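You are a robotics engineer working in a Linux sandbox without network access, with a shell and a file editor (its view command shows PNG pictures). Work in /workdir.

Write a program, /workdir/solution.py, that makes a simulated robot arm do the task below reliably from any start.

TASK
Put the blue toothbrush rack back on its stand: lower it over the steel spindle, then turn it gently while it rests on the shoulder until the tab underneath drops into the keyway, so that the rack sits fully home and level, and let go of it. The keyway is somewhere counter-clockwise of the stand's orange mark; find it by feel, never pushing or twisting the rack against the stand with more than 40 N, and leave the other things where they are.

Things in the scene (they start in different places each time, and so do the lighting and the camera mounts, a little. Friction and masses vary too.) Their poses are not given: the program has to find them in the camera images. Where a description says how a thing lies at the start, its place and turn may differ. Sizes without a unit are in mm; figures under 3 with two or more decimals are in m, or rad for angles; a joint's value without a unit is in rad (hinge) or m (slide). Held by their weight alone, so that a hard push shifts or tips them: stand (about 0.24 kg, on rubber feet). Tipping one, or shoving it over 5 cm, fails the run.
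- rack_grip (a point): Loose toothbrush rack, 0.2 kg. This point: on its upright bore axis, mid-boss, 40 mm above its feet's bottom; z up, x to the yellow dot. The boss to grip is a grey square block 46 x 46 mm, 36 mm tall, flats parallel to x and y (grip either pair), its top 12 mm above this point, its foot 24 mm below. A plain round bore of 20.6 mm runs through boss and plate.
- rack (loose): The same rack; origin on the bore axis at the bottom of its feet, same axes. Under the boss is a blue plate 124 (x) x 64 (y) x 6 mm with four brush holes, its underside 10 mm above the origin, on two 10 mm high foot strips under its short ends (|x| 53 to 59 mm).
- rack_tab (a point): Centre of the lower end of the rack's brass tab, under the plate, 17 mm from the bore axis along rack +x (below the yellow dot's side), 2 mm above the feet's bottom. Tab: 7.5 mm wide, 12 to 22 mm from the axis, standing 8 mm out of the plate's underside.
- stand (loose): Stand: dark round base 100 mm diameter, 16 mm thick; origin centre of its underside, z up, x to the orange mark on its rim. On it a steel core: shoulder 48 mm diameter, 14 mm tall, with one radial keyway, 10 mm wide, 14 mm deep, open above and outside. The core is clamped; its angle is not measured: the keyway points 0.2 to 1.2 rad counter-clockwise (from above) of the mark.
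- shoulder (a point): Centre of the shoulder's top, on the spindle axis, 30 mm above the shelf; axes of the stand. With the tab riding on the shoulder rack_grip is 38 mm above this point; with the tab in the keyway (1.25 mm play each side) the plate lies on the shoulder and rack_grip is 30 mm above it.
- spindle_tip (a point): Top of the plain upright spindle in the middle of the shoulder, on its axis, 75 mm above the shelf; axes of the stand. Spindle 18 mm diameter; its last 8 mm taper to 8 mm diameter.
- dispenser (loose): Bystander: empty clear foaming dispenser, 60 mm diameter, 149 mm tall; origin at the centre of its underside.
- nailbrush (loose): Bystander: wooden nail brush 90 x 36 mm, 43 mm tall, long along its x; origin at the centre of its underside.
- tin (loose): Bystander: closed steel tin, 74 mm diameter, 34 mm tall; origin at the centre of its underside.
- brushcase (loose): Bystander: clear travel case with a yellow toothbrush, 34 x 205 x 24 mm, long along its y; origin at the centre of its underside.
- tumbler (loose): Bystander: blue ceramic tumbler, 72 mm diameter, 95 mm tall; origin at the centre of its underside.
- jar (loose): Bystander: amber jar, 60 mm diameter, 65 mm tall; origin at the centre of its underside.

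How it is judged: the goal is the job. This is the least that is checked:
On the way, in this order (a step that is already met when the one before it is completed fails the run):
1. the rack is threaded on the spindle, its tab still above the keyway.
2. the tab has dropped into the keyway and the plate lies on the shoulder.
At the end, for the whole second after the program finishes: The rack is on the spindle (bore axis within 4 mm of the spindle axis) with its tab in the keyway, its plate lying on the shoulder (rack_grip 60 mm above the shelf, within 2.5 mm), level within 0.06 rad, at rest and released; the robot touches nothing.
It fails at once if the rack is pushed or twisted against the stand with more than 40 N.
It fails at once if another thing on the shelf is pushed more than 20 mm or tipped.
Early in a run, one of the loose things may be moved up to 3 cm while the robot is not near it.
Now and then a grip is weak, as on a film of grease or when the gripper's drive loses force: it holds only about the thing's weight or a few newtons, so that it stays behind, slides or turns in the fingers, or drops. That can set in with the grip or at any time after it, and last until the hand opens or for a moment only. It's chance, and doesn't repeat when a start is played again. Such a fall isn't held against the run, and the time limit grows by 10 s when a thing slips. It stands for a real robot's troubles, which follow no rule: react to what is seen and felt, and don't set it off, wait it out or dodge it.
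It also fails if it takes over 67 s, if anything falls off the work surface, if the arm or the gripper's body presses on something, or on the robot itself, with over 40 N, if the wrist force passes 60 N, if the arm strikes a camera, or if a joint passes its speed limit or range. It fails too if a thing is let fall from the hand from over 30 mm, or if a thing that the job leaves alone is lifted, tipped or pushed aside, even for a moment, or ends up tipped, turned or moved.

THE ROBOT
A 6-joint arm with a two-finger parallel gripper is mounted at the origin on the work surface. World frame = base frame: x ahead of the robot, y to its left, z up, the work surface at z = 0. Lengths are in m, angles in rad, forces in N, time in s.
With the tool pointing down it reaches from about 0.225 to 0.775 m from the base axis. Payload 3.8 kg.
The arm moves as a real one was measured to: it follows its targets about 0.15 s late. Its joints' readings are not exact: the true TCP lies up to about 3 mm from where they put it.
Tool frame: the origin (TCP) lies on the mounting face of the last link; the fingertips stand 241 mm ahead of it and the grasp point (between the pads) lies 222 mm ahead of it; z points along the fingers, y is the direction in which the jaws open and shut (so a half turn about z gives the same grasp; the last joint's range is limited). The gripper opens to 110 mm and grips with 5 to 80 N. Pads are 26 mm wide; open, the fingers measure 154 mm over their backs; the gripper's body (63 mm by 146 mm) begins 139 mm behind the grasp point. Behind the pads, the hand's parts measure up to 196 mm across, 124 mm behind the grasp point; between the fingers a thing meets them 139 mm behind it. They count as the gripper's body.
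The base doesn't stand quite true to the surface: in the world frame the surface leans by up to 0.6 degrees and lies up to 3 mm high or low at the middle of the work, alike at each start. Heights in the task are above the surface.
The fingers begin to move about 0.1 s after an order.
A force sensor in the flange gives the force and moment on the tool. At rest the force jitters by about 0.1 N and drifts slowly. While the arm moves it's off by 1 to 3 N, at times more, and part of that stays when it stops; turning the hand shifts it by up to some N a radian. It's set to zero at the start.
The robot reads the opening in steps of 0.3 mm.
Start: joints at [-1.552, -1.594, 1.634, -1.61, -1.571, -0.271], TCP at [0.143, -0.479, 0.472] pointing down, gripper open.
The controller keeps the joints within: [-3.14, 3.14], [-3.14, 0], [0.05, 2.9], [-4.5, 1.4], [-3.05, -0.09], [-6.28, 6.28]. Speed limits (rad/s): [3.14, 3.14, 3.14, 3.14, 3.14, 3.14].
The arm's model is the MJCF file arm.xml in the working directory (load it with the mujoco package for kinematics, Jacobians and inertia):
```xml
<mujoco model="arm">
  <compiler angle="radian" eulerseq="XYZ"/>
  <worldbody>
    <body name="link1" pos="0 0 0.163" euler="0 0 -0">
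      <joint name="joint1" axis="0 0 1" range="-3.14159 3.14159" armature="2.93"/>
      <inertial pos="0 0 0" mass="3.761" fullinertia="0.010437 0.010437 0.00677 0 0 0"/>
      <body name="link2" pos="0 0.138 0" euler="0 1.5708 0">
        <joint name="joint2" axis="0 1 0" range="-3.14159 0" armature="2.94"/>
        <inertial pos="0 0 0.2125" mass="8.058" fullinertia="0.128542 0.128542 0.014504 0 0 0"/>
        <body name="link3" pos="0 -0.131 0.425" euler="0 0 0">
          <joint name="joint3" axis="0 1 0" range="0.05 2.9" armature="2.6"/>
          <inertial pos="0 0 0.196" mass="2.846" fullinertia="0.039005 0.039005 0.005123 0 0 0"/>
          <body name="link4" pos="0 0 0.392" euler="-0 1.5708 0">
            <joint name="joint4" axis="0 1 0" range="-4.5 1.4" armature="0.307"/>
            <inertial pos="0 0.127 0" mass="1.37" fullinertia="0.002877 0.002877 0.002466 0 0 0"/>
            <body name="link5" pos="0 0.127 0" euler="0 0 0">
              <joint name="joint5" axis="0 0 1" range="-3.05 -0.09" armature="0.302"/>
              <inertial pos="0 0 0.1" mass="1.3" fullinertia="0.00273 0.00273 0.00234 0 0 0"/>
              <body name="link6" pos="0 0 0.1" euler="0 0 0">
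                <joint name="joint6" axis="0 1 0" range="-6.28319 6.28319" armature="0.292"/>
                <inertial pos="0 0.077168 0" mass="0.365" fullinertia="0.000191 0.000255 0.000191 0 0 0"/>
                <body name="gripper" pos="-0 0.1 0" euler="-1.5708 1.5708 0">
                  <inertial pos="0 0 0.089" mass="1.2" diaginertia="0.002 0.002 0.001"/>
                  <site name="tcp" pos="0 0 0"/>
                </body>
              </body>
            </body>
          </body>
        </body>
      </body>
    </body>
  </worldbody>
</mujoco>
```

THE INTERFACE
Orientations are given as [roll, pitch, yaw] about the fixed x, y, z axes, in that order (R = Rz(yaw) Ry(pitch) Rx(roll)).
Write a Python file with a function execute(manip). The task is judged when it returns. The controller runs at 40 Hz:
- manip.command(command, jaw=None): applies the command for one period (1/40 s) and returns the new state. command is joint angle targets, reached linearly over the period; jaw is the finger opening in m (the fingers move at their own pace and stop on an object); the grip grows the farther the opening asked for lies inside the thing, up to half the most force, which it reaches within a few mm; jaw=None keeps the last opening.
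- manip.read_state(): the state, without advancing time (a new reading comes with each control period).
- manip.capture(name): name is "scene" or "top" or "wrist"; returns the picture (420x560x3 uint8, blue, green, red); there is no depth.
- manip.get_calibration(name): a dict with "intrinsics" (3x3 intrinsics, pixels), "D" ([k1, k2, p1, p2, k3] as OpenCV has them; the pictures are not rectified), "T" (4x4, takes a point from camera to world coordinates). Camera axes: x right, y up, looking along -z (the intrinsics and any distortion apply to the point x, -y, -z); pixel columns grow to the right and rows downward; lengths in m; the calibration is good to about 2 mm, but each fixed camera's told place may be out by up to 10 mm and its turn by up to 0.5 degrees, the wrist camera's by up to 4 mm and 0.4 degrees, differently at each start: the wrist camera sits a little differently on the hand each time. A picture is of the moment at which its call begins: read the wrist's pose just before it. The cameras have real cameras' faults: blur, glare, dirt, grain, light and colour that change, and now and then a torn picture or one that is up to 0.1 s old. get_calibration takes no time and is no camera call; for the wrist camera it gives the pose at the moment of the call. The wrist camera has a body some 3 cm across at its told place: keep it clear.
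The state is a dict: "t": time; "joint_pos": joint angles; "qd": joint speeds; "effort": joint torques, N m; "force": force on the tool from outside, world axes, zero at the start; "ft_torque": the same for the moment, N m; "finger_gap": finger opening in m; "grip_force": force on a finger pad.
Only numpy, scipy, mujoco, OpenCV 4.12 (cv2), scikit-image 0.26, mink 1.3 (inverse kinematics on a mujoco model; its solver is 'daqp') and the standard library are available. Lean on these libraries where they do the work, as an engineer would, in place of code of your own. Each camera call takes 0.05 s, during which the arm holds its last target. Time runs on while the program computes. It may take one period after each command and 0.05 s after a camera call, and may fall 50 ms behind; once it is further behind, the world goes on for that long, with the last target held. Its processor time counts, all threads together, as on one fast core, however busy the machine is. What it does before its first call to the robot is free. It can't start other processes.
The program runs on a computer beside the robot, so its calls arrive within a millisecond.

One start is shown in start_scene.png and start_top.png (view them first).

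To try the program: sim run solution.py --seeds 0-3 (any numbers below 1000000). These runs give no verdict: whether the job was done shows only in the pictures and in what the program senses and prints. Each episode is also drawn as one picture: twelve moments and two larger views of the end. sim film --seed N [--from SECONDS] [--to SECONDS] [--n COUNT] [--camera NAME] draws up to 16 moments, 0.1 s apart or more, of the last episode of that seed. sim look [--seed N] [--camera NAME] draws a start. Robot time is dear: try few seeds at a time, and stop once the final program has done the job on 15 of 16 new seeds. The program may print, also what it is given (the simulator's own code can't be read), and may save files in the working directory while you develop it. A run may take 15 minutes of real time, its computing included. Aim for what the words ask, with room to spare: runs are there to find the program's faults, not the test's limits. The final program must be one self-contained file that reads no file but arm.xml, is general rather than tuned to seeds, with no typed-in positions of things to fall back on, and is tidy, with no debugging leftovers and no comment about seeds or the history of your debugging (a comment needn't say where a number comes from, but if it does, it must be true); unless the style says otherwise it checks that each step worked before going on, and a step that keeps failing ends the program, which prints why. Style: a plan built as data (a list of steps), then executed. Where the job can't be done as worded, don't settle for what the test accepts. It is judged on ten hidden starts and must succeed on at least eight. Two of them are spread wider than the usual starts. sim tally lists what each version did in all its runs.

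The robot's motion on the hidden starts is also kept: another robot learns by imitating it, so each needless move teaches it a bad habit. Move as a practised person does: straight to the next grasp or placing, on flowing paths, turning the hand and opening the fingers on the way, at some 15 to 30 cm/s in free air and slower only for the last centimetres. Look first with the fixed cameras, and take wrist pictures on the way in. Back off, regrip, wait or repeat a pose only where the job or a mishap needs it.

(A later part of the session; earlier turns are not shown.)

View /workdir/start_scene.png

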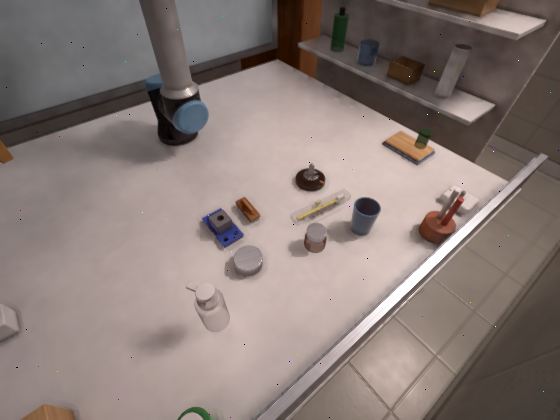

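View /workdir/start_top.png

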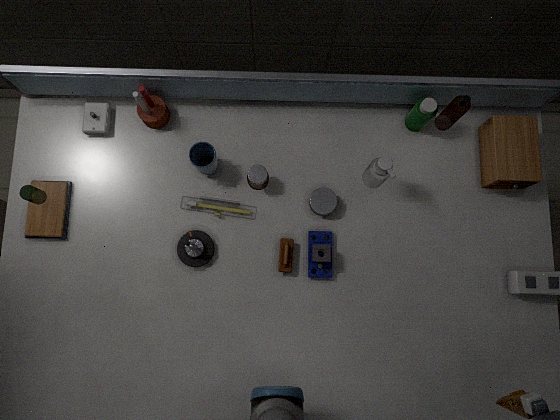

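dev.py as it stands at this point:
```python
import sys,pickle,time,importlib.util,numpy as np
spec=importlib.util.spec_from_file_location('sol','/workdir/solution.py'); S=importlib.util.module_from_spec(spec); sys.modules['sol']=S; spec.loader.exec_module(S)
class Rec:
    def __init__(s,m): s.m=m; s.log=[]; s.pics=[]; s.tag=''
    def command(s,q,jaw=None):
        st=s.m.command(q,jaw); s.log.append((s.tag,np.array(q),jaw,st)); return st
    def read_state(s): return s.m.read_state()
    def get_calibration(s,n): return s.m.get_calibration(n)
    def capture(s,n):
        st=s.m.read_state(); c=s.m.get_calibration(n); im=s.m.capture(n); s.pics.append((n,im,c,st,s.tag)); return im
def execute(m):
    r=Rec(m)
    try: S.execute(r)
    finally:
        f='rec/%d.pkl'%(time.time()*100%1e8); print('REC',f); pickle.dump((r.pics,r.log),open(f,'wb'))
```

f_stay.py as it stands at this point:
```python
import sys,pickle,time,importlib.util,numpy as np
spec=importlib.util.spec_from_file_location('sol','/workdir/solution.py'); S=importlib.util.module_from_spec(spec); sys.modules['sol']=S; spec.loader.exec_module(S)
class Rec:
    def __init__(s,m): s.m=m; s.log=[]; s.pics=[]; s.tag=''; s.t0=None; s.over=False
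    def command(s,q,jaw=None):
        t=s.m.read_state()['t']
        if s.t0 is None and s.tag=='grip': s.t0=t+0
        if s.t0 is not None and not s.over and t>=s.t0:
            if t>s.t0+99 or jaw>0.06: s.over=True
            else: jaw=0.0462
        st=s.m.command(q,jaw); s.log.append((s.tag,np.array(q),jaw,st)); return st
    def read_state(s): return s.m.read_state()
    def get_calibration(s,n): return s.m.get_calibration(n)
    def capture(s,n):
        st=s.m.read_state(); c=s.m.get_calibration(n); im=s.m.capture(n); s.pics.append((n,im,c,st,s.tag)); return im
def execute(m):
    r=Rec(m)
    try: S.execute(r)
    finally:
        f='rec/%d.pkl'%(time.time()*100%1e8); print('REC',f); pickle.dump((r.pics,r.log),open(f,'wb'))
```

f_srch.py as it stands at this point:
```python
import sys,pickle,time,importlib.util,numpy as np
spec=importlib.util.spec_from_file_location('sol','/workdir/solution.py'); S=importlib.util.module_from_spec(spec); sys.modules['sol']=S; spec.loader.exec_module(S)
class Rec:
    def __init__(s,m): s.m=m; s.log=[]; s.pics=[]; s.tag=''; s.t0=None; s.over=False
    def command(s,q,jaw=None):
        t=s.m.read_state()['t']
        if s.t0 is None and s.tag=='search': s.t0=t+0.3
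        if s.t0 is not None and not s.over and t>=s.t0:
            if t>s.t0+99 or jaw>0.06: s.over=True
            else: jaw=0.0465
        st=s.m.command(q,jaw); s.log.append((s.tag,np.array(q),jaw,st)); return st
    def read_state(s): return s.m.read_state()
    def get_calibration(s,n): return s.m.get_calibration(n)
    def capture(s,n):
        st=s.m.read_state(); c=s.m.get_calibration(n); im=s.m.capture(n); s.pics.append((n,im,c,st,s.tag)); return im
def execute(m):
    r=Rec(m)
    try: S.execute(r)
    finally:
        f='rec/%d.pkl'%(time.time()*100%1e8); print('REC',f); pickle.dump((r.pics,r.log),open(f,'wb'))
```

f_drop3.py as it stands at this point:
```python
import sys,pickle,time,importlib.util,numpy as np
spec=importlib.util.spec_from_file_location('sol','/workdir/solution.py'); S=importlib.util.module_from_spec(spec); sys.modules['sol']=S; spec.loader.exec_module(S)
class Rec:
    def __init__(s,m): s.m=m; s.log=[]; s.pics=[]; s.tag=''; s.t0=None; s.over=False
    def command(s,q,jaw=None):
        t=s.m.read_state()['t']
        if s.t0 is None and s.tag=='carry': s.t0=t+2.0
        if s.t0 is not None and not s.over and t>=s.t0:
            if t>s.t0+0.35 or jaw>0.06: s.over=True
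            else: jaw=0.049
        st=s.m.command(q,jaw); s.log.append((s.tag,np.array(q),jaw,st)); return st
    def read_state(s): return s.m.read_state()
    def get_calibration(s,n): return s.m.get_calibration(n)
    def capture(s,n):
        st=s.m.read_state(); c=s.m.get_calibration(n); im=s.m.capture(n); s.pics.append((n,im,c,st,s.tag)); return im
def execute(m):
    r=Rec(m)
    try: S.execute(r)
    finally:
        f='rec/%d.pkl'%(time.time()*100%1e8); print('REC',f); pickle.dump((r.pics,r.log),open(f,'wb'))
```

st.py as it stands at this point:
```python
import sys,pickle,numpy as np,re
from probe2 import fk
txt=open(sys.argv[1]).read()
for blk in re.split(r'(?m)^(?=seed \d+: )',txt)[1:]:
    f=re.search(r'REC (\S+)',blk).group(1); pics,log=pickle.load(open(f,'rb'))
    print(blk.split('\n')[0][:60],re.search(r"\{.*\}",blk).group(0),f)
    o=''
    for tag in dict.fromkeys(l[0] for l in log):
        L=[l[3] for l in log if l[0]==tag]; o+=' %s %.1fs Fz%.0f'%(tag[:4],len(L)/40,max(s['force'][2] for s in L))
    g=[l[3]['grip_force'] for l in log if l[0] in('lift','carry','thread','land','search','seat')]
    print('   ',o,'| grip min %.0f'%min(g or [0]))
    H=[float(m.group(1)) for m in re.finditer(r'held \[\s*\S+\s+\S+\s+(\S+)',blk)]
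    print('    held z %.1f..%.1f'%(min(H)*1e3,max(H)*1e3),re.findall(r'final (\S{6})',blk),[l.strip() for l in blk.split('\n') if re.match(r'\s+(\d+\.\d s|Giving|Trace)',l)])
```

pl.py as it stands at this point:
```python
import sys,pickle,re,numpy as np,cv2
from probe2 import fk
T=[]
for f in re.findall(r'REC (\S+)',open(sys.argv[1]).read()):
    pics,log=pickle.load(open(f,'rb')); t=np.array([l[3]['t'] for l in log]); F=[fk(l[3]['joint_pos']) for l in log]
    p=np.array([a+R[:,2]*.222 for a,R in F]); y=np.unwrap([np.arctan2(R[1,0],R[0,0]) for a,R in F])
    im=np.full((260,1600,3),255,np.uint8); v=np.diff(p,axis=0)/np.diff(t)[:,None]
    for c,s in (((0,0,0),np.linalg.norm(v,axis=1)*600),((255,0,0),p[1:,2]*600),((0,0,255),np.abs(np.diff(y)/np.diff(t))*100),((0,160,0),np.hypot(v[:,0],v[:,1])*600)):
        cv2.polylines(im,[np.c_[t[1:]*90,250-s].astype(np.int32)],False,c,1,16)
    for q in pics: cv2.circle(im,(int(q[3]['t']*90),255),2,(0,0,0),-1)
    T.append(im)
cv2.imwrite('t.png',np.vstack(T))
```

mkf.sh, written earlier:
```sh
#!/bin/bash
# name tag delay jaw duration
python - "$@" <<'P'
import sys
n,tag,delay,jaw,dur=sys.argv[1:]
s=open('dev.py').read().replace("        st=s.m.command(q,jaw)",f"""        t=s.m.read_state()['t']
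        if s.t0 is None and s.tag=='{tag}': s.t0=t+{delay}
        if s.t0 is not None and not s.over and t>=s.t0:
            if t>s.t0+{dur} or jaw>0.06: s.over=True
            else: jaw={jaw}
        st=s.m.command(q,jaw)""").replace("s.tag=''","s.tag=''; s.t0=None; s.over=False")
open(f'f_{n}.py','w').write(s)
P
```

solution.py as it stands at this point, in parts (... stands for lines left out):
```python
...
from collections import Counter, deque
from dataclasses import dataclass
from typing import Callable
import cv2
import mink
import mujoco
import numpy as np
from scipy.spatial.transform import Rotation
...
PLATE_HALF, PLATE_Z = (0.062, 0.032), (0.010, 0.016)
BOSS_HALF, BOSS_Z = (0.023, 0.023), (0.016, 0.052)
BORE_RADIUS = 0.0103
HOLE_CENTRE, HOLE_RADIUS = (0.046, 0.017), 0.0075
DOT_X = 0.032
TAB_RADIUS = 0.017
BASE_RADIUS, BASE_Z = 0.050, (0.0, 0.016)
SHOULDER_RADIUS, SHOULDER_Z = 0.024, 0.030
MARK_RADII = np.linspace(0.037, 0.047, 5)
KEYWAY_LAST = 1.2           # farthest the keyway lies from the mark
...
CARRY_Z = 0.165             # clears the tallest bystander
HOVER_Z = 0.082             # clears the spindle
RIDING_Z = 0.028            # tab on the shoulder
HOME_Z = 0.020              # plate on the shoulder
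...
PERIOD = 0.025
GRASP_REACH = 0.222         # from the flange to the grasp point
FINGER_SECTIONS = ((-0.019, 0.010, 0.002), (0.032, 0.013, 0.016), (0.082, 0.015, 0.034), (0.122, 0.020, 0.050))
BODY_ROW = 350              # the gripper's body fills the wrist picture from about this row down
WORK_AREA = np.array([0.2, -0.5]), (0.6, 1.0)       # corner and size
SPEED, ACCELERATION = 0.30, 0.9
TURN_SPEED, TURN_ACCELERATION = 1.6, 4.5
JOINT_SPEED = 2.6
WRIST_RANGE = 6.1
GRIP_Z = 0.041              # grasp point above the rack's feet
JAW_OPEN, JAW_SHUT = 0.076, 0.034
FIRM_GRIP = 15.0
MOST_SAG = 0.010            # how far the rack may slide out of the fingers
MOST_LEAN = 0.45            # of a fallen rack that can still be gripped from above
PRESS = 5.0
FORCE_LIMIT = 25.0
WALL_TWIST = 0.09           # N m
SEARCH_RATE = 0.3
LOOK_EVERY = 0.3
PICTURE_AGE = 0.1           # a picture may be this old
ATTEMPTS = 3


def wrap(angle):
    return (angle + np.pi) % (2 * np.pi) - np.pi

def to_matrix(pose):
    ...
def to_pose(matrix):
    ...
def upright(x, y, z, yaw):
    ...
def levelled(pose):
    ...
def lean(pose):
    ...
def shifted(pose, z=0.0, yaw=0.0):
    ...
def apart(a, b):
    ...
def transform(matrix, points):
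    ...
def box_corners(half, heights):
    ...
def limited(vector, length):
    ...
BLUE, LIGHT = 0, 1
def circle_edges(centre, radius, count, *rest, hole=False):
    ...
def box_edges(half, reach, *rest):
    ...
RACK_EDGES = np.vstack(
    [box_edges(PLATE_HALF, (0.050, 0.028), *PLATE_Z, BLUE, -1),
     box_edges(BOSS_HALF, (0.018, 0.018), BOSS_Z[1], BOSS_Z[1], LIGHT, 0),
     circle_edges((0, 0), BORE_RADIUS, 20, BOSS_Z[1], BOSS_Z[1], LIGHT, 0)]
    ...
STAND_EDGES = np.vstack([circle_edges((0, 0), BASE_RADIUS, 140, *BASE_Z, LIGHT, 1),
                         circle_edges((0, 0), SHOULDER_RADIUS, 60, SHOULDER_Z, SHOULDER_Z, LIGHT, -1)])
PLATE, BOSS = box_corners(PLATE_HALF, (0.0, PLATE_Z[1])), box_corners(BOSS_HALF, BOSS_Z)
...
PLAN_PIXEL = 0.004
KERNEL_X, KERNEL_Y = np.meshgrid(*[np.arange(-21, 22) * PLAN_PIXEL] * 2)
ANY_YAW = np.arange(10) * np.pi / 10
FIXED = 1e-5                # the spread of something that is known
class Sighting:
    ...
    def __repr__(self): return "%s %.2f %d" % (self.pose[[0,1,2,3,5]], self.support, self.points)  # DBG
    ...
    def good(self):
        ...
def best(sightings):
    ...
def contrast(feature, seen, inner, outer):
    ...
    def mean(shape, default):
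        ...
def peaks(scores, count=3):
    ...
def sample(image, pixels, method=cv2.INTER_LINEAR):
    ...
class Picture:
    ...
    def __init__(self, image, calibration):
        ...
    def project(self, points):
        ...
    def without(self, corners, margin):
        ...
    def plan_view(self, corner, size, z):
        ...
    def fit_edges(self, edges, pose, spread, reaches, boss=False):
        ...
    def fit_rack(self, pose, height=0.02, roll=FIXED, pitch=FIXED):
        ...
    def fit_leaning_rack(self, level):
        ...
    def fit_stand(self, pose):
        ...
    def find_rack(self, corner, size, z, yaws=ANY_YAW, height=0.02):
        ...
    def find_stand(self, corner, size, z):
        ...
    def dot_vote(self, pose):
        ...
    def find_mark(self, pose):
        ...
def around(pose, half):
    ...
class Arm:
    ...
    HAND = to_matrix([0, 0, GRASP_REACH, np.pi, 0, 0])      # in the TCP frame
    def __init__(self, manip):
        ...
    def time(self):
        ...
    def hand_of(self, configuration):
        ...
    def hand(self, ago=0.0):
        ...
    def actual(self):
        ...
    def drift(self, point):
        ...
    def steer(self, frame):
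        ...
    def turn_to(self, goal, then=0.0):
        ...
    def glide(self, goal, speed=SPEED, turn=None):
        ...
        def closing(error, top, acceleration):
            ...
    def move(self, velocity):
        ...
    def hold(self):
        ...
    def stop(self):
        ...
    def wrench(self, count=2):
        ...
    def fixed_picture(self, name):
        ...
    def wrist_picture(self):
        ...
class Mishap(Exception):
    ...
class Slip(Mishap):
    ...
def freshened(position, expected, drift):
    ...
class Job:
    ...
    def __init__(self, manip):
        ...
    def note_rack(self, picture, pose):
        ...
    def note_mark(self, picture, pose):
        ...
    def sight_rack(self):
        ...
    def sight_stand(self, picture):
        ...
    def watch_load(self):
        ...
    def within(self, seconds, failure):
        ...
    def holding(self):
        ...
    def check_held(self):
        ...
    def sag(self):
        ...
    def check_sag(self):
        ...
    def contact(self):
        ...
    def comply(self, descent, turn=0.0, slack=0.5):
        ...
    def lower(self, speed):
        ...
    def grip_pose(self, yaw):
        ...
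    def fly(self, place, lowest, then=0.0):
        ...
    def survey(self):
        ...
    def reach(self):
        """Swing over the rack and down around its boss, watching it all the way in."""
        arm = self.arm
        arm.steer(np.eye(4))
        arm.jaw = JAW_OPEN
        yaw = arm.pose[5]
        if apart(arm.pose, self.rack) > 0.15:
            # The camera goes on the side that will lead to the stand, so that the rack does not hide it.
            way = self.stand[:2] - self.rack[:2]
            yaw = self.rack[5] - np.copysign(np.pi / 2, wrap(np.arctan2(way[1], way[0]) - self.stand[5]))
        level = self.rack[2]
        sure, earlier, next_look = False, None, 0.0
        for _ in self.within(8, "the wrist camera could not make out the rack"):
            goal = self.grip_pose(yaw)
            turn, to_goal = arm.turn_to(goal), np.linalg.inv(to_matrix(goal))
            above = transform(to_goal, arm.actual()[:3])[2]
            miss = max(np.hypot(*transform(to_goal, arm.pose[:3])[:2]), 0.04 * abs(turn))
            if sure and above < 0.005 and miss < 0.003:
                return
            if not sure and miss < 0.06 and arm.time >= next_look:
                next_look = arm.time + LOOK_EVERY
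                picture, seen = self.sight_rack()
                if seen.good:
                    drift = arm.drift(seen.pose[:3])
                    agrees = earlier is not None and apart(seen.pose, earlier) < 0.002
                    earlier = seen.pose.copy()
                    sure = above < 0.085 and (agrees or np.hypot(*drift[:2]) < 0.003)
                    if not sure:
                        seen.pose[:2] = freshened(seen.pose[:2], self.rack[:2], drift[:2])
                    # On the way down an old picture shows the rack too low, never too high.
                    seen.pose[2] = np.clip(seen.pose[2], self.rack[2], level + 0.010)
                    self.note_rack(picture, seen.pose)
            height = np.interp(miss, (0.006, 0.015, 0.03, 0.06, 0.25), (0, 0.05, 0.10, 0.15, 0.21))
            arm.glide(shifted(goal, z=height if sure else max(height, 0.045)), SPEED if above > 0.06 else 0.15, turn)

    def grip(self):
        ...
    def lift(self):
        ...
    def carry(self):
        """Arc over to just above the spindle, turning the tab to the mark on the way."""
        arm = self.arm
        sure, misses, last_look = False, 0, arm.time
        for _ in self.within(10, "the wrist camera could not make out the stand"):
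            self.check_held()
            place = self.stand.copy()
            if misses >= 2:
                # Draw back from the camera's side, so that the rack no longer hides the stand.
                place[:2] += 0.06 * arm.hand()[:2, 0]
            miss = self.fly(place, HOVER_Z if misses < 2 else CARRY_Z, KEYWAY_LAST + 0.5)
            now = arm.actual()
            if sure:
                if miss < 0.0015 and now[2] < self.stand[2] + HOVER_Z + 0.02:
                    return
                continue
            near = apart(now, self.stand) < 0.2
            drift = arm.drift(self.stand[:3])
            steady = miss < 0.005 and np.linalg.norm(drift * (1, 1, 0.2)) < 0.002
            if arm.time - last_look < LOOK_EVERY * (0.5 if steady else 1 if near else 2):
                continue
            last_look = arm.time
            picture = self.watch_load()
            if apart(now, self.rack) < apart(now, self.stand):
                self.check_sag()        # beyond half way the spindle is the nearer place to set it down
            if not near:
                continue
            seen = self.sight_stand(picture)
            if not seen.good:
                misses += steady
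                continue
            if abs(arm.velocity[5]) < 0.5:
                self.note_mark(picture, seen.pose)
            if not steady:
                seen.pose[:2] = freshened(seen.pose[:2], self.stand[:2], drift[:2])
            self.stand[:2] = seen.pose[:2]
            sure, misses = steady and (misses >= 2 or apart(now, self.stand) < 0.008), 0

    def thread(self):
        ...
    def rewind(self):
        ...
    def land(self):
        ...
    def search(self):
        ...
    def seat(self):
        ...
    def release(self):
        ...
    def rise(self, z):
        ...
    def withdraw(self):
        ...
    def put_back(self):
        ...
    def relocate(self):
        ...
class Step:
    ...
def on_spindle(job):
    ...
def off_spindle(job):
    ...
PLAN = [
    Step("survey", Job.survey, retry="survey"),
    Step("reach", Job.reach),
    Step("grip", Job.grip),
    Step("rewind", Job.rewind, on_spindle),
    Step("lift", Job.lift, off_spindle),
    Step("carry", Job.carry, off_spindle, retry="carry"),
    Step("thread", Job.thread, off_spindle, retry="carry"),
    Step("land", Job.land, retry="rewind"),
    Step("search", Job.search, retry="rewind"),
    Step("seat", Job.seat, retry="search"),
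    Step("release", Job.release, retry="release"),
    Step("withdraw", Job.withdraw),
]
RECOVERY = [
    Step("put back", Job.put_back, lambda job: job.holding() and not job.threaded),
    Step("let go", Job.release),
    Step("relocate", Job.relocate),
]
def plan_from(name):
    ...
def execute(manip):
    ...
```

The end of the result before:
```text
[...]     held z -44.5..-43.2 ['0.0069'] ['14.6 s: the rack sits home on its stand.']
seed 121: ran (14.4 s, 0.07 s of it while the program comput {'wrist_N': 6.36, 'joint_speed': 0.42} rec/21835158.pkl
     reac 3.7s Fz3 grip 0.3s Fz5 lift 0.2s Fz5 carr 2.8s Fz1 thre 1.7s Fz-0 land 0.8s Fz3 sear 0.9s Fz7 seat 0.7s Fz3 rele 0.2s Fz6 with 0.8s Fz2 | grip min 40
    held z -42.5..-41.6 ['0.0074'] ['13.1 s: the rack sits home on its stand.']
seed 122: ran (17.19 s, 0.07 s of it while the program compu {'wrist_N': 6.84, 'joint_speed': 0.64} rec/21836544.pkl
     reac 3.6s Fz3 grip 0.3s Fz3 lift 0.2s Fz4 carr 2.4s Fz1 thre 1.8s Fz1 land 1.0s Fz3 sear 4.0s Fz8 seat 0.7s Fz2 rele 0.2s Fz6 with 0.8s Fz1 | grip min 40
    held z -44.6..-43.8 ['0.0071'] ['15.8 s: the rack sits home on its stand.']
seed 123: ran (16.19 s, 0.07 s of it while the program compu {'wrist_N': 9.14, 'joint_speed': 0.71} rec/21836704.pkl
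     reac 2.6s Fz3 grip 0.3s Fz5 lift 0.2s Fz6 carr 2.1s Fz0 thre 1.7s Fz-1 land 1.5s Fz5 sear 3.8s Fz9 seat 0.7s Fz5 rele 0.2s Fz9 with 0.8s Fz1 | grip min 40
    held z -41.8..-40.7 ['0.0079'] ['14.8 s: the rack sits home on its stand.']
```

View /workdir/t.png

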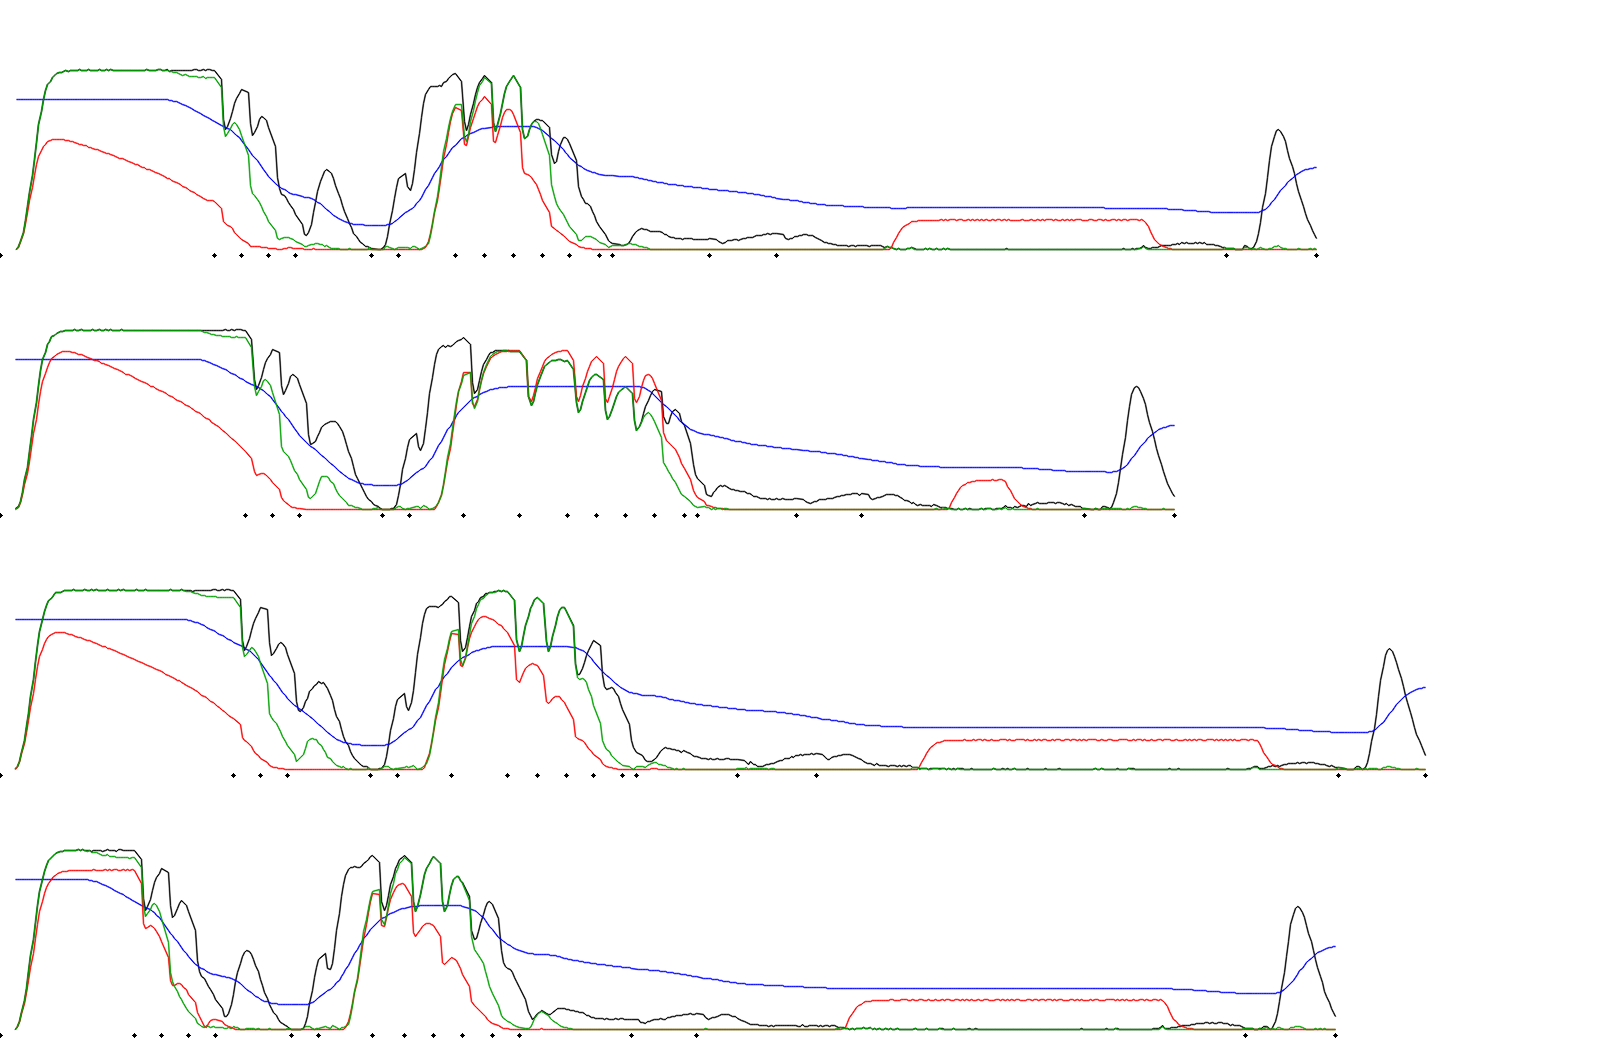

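```bash
cd /workdir; python - <<'E'
s=open('solution.py').read()
def rp(a,b):
    global s
    assert a in s,a
    s=s.replace(a,b)
rp('''            if not sure and miss < 0.06 and arm.time >= next_look:
''','''            # The picture that settles it has to be taken from close by; one that is nearly so waits a moment.
            if not sure and miss < 0.06 and arm.time >= next_look and not CLOSE <= above < CLOSE + 0.03:
''')
rp("sure = above < 0.085 and","sure = above < CLOSE and")
rp("max(height, 0.045)","max(height, 0.04)")
rp("PICTURE_AGE =","CLOSE = 0.085               # height above the grip from which the rack is last looked at\nPICTURE_AGE =")
rp('''            near = apart(now, self.stand) < 0.2
''','''            near = apart(now, self.stand) < 0.12
''')
rp('''            if arm.time - last_look < LOOK_EVERY * (0.5 if steady else 1 if near else 2):
                continue
''','''            due = arm.time - last_look > LOOK_EVERY * (0.5 if steady else 1.5)
            if not (due and (near or arm.state["grip_force"] < FIRM_GRIP)):
                continue
''')
open('solution.py','w').write(s)
E
python - <<'E'
import pickle,glob,numpy as np
for f in sorted(glob.glob('/workdir/rec/*.pkl')):
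    pics,log=pickle.load(open(f,'rb'))
    S=[l[3] for l in log if l[0]=='search']
    if len(S)<20: continue
    tz=np.convolve([s['ft_torque'][2] for s in S],[.5,.5],'valid'); d=[np.median(tz[max(0,i-29):i+1])-tz[i] for i in range(len(tz))]
    T=[l[3] for l in log if l[0]=='thread']; lat=[np.linalg.norm(s['ft_torque'][:2]-T[len(T)//3]['ft_torque'][:2])/.25 for s in T[len(T)//3:]]
    fz0=np.median([s['force'][2] for s in T]); Z=[l[3]['force'][2] for l in log if l[0]=='seat'][2:12]
    print(f[-12:],'twist %.3f at %d/%d'%(max(d),np.argmax(d),len(d)),'lat %.1f'%max(lat),'fz drift %.2f'%(np.median(Z)-fz0))
E
./mkf.sh stay lift 0 0.0463 99; ./mkf.sh drop3 thread 0.2 0.049 0.4
sim run dev.py --seeds 124-126 > o1.txt; sim run f_stay.py --seeds 127 > o2.txt; sim run f_srch.py --seeds 128 > o3.txt; sim run f_drop3.py --seeds 129 > o4.txt; cat o[1-4].txt > o.txt; python st.py o.txt; python pl.py o.txt
```

View /workdir/t.png

```text
21666396.pkl twist 0.021 at 107/180 lat 5.1 fz drift 0.10
21673590.pkl twist 0.020 at 6/114 lat 1.5 fz drift -0.16
21673831.pkl twist 0.017 at 73/139 lat 1.1 fz drift 0.16
21674339.pkl twist 0.012 at 6/114 lat 1.0 fz drift -0.09
21677396.pkl twist 0.016 at 31/141 lat 1.8 fz drift -0.05
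21720891.pkl twist 0.005 at 1/45 lat 0.1 fz drift -0.47
21720903.pkl twist 0.034 at 41/67 lat 0.1 fz drift -0.37
21721164.pkl twist 0.016 at 6/55 lat 0.1 fz drift 0.29
21721768.pkl twist 0.025 at 6/70 lat 0.1 fz drift 0.18
21725534.pkl twist 0.022 at 3/91 lat 0.1 fz drift -0.02
21725975.pkl twist 0.020 at 8/152 lat 0.1 fz drift 0.10
21737742.pkl twist 0.015 at 9/73 lat 3.0 fz drift -0.02
21743408.pkl twist 0.012 at 7/37 lat 0.1 fz drift 0.12
21750344.pkl twist 0.025 at 11/143 lat 0.1 fz drift 0.24
21761789.pkl twist 0.079 at 151/409 lat 3.5 fz drift -1.04
21793189.pkl twist 0.037 at 6/121 lat 15.6 fz drift 0.36
21793440.pkl twist 0.027 at 25/170 lat 0.1 fz drift 0.14
21800040.pkl twist 0.023 at 4/70 lat 0.1 fz drift 2.57
21806237.pkl twist 0.040 at 29/83 lat 0.1 fz drift -1.27
21835158.pkl twist 0.018 at 9/34 lat 0.1 fz drift -0.16
21836090.pkl twist 0.017 at 8/123 lat 0.1 fz drift -0.20
21836544.pkl twist 0.012 at 69/160 lat 4.3 fz drift 0.28
21836704.pkl twist 0.015 at 82/152 lat 0.1 fz drift -0.22
seed 124: ran (14.64 s, 0.07 s of it while the program compu {'wrist_N': 6.57, 'joint_speed': 0.36} rec/21849911.pkl
     reac 3.0s Fz3 grip 0.3s Fz4 lift 0.2s Fz5 carr 2.1s Fz0 thre 1.7s Fz-2 land 1.3s Fz3 sear 2.2s Fz7 seat 0.7s Fz4 rele 0.2s Fz7 with 0.8s Fz1 | grip min 40
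    held z -43.5..-43.0 ['0.0089'] ['13.3 s: the rack sits home on its stand.']
seed 125: ran (13.97 s, 0.07 s of it while the program compu {'wrist_N': 8.17, 'joint_speed': 0.54} rec/21849362.pkl
     reac 3.5s Fz2 grip 0.3s Fz4 lift 0.2s Fz5 carr 2.3s Fz0 thre 1.8s Fz-1 land 1.1s Fz4 sear 1.2s Fz9 seat 0.7s Fz4 rele 0.2s Fz8 with 0.8s Fz2 | grip min 40
    held z -42.5..-41.9 ['0.0063'] ['12.6 s: the rack sits home on its stand.']
seed 126: ran (16.69 s, 0.14 s of it while the program compu {'wrist_N': 6.44, 'joint_speed': 0.61} rec/21852406.pkl
     reac 4.1s Fz3 grip 0.6s Fz5 lift 0.5s Fz5 put  0.3s Fz2 let  0.2s Fz0 relo 0.1s Fz0 carr 3.0s Fz-0 thre 1.7s Fz-1 land 1.1s Fz3 sear 1.2s Fz7 seat 0.7s Fz2 rele 0.2s Fz6 with 0.8s Fz1 | grip min 21
    held z -78.3..-40.2 ['0.0076'] ['4.5 s, lift: the rack stayed behind', '15.3 s: the rack sits home on its stand.']
seed 127: ran (15.86 s, 0.11 s of it while the program compu {'wrist_N': 6.62, 'joint_speed': 0.65} rec/21858578.pkl
     reac 3.8s Fz2 grip 0.6s Fz5 lift 0.4s Fz6 put  0.7s Fz1 let  0.2s Fz0 relo 0.1s Fz0 carr 2.4s Fz0 thre 1.7s Fz-1 land 1.1s Fz3 sear 1.1s Fz7 seat 0.7s Fz4 rele 0.2s Fz7 with 0.8s Fz1 | grip min 15
    held z -59.7..-41.3 ['0.0074'] ['4.1 s, lift: the grip has gone slack', '14.5 s: the rack sits home on its stand.']
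seed 128: ran (15.54 s, 0.07 s of it while the program compu {'wrist_N': 6.39, 'joint_speed': 0.72} rec/21863916.pkl
     reac 2.9s Fz3 grip 0.3s Fz5 lift 0.2s Fz5 carr 1.7s Fz2 thre 1.7s Fz-1 land 1.3s Fz3 sear 3.0s Fz7 seat 1.4s Fz5 rele 0.2s Fz3 with 0.8s Fz2 | grip min 0
    held z -42.9..-41.6 ['0.0071'] ['10.5 s, seat: the rack has not sunk into the keyway', '14.2 s: the rack sits home on its stand.']
seed 129: ran (14.93 s, 0.06 s of it while the program compu {'wrist_N': 7.06, 'joint_speed': 0.7} rec/21869425.pkl
     reac 3.5s Fz4 grip 0.6s Fz4 lift 0.2s Fz5 carr 1.9s Fz1 thre 0.8s Fz1 let  0.2s Fz0 relo 0.1s Fz1 rewi 0.8s Fz6 land 1.0s Fz3 sear 2.0s Fz8 seat 0.7s Fz3 rele 0.2s Fz6 with 0.8s Fz2 | grip min 0
    held z -43.6..-41.7 ['0.0087'] ['6.8 s, thread: the rack is not between the fingers', '13.6 s: the rack sits home on its stand.']
```

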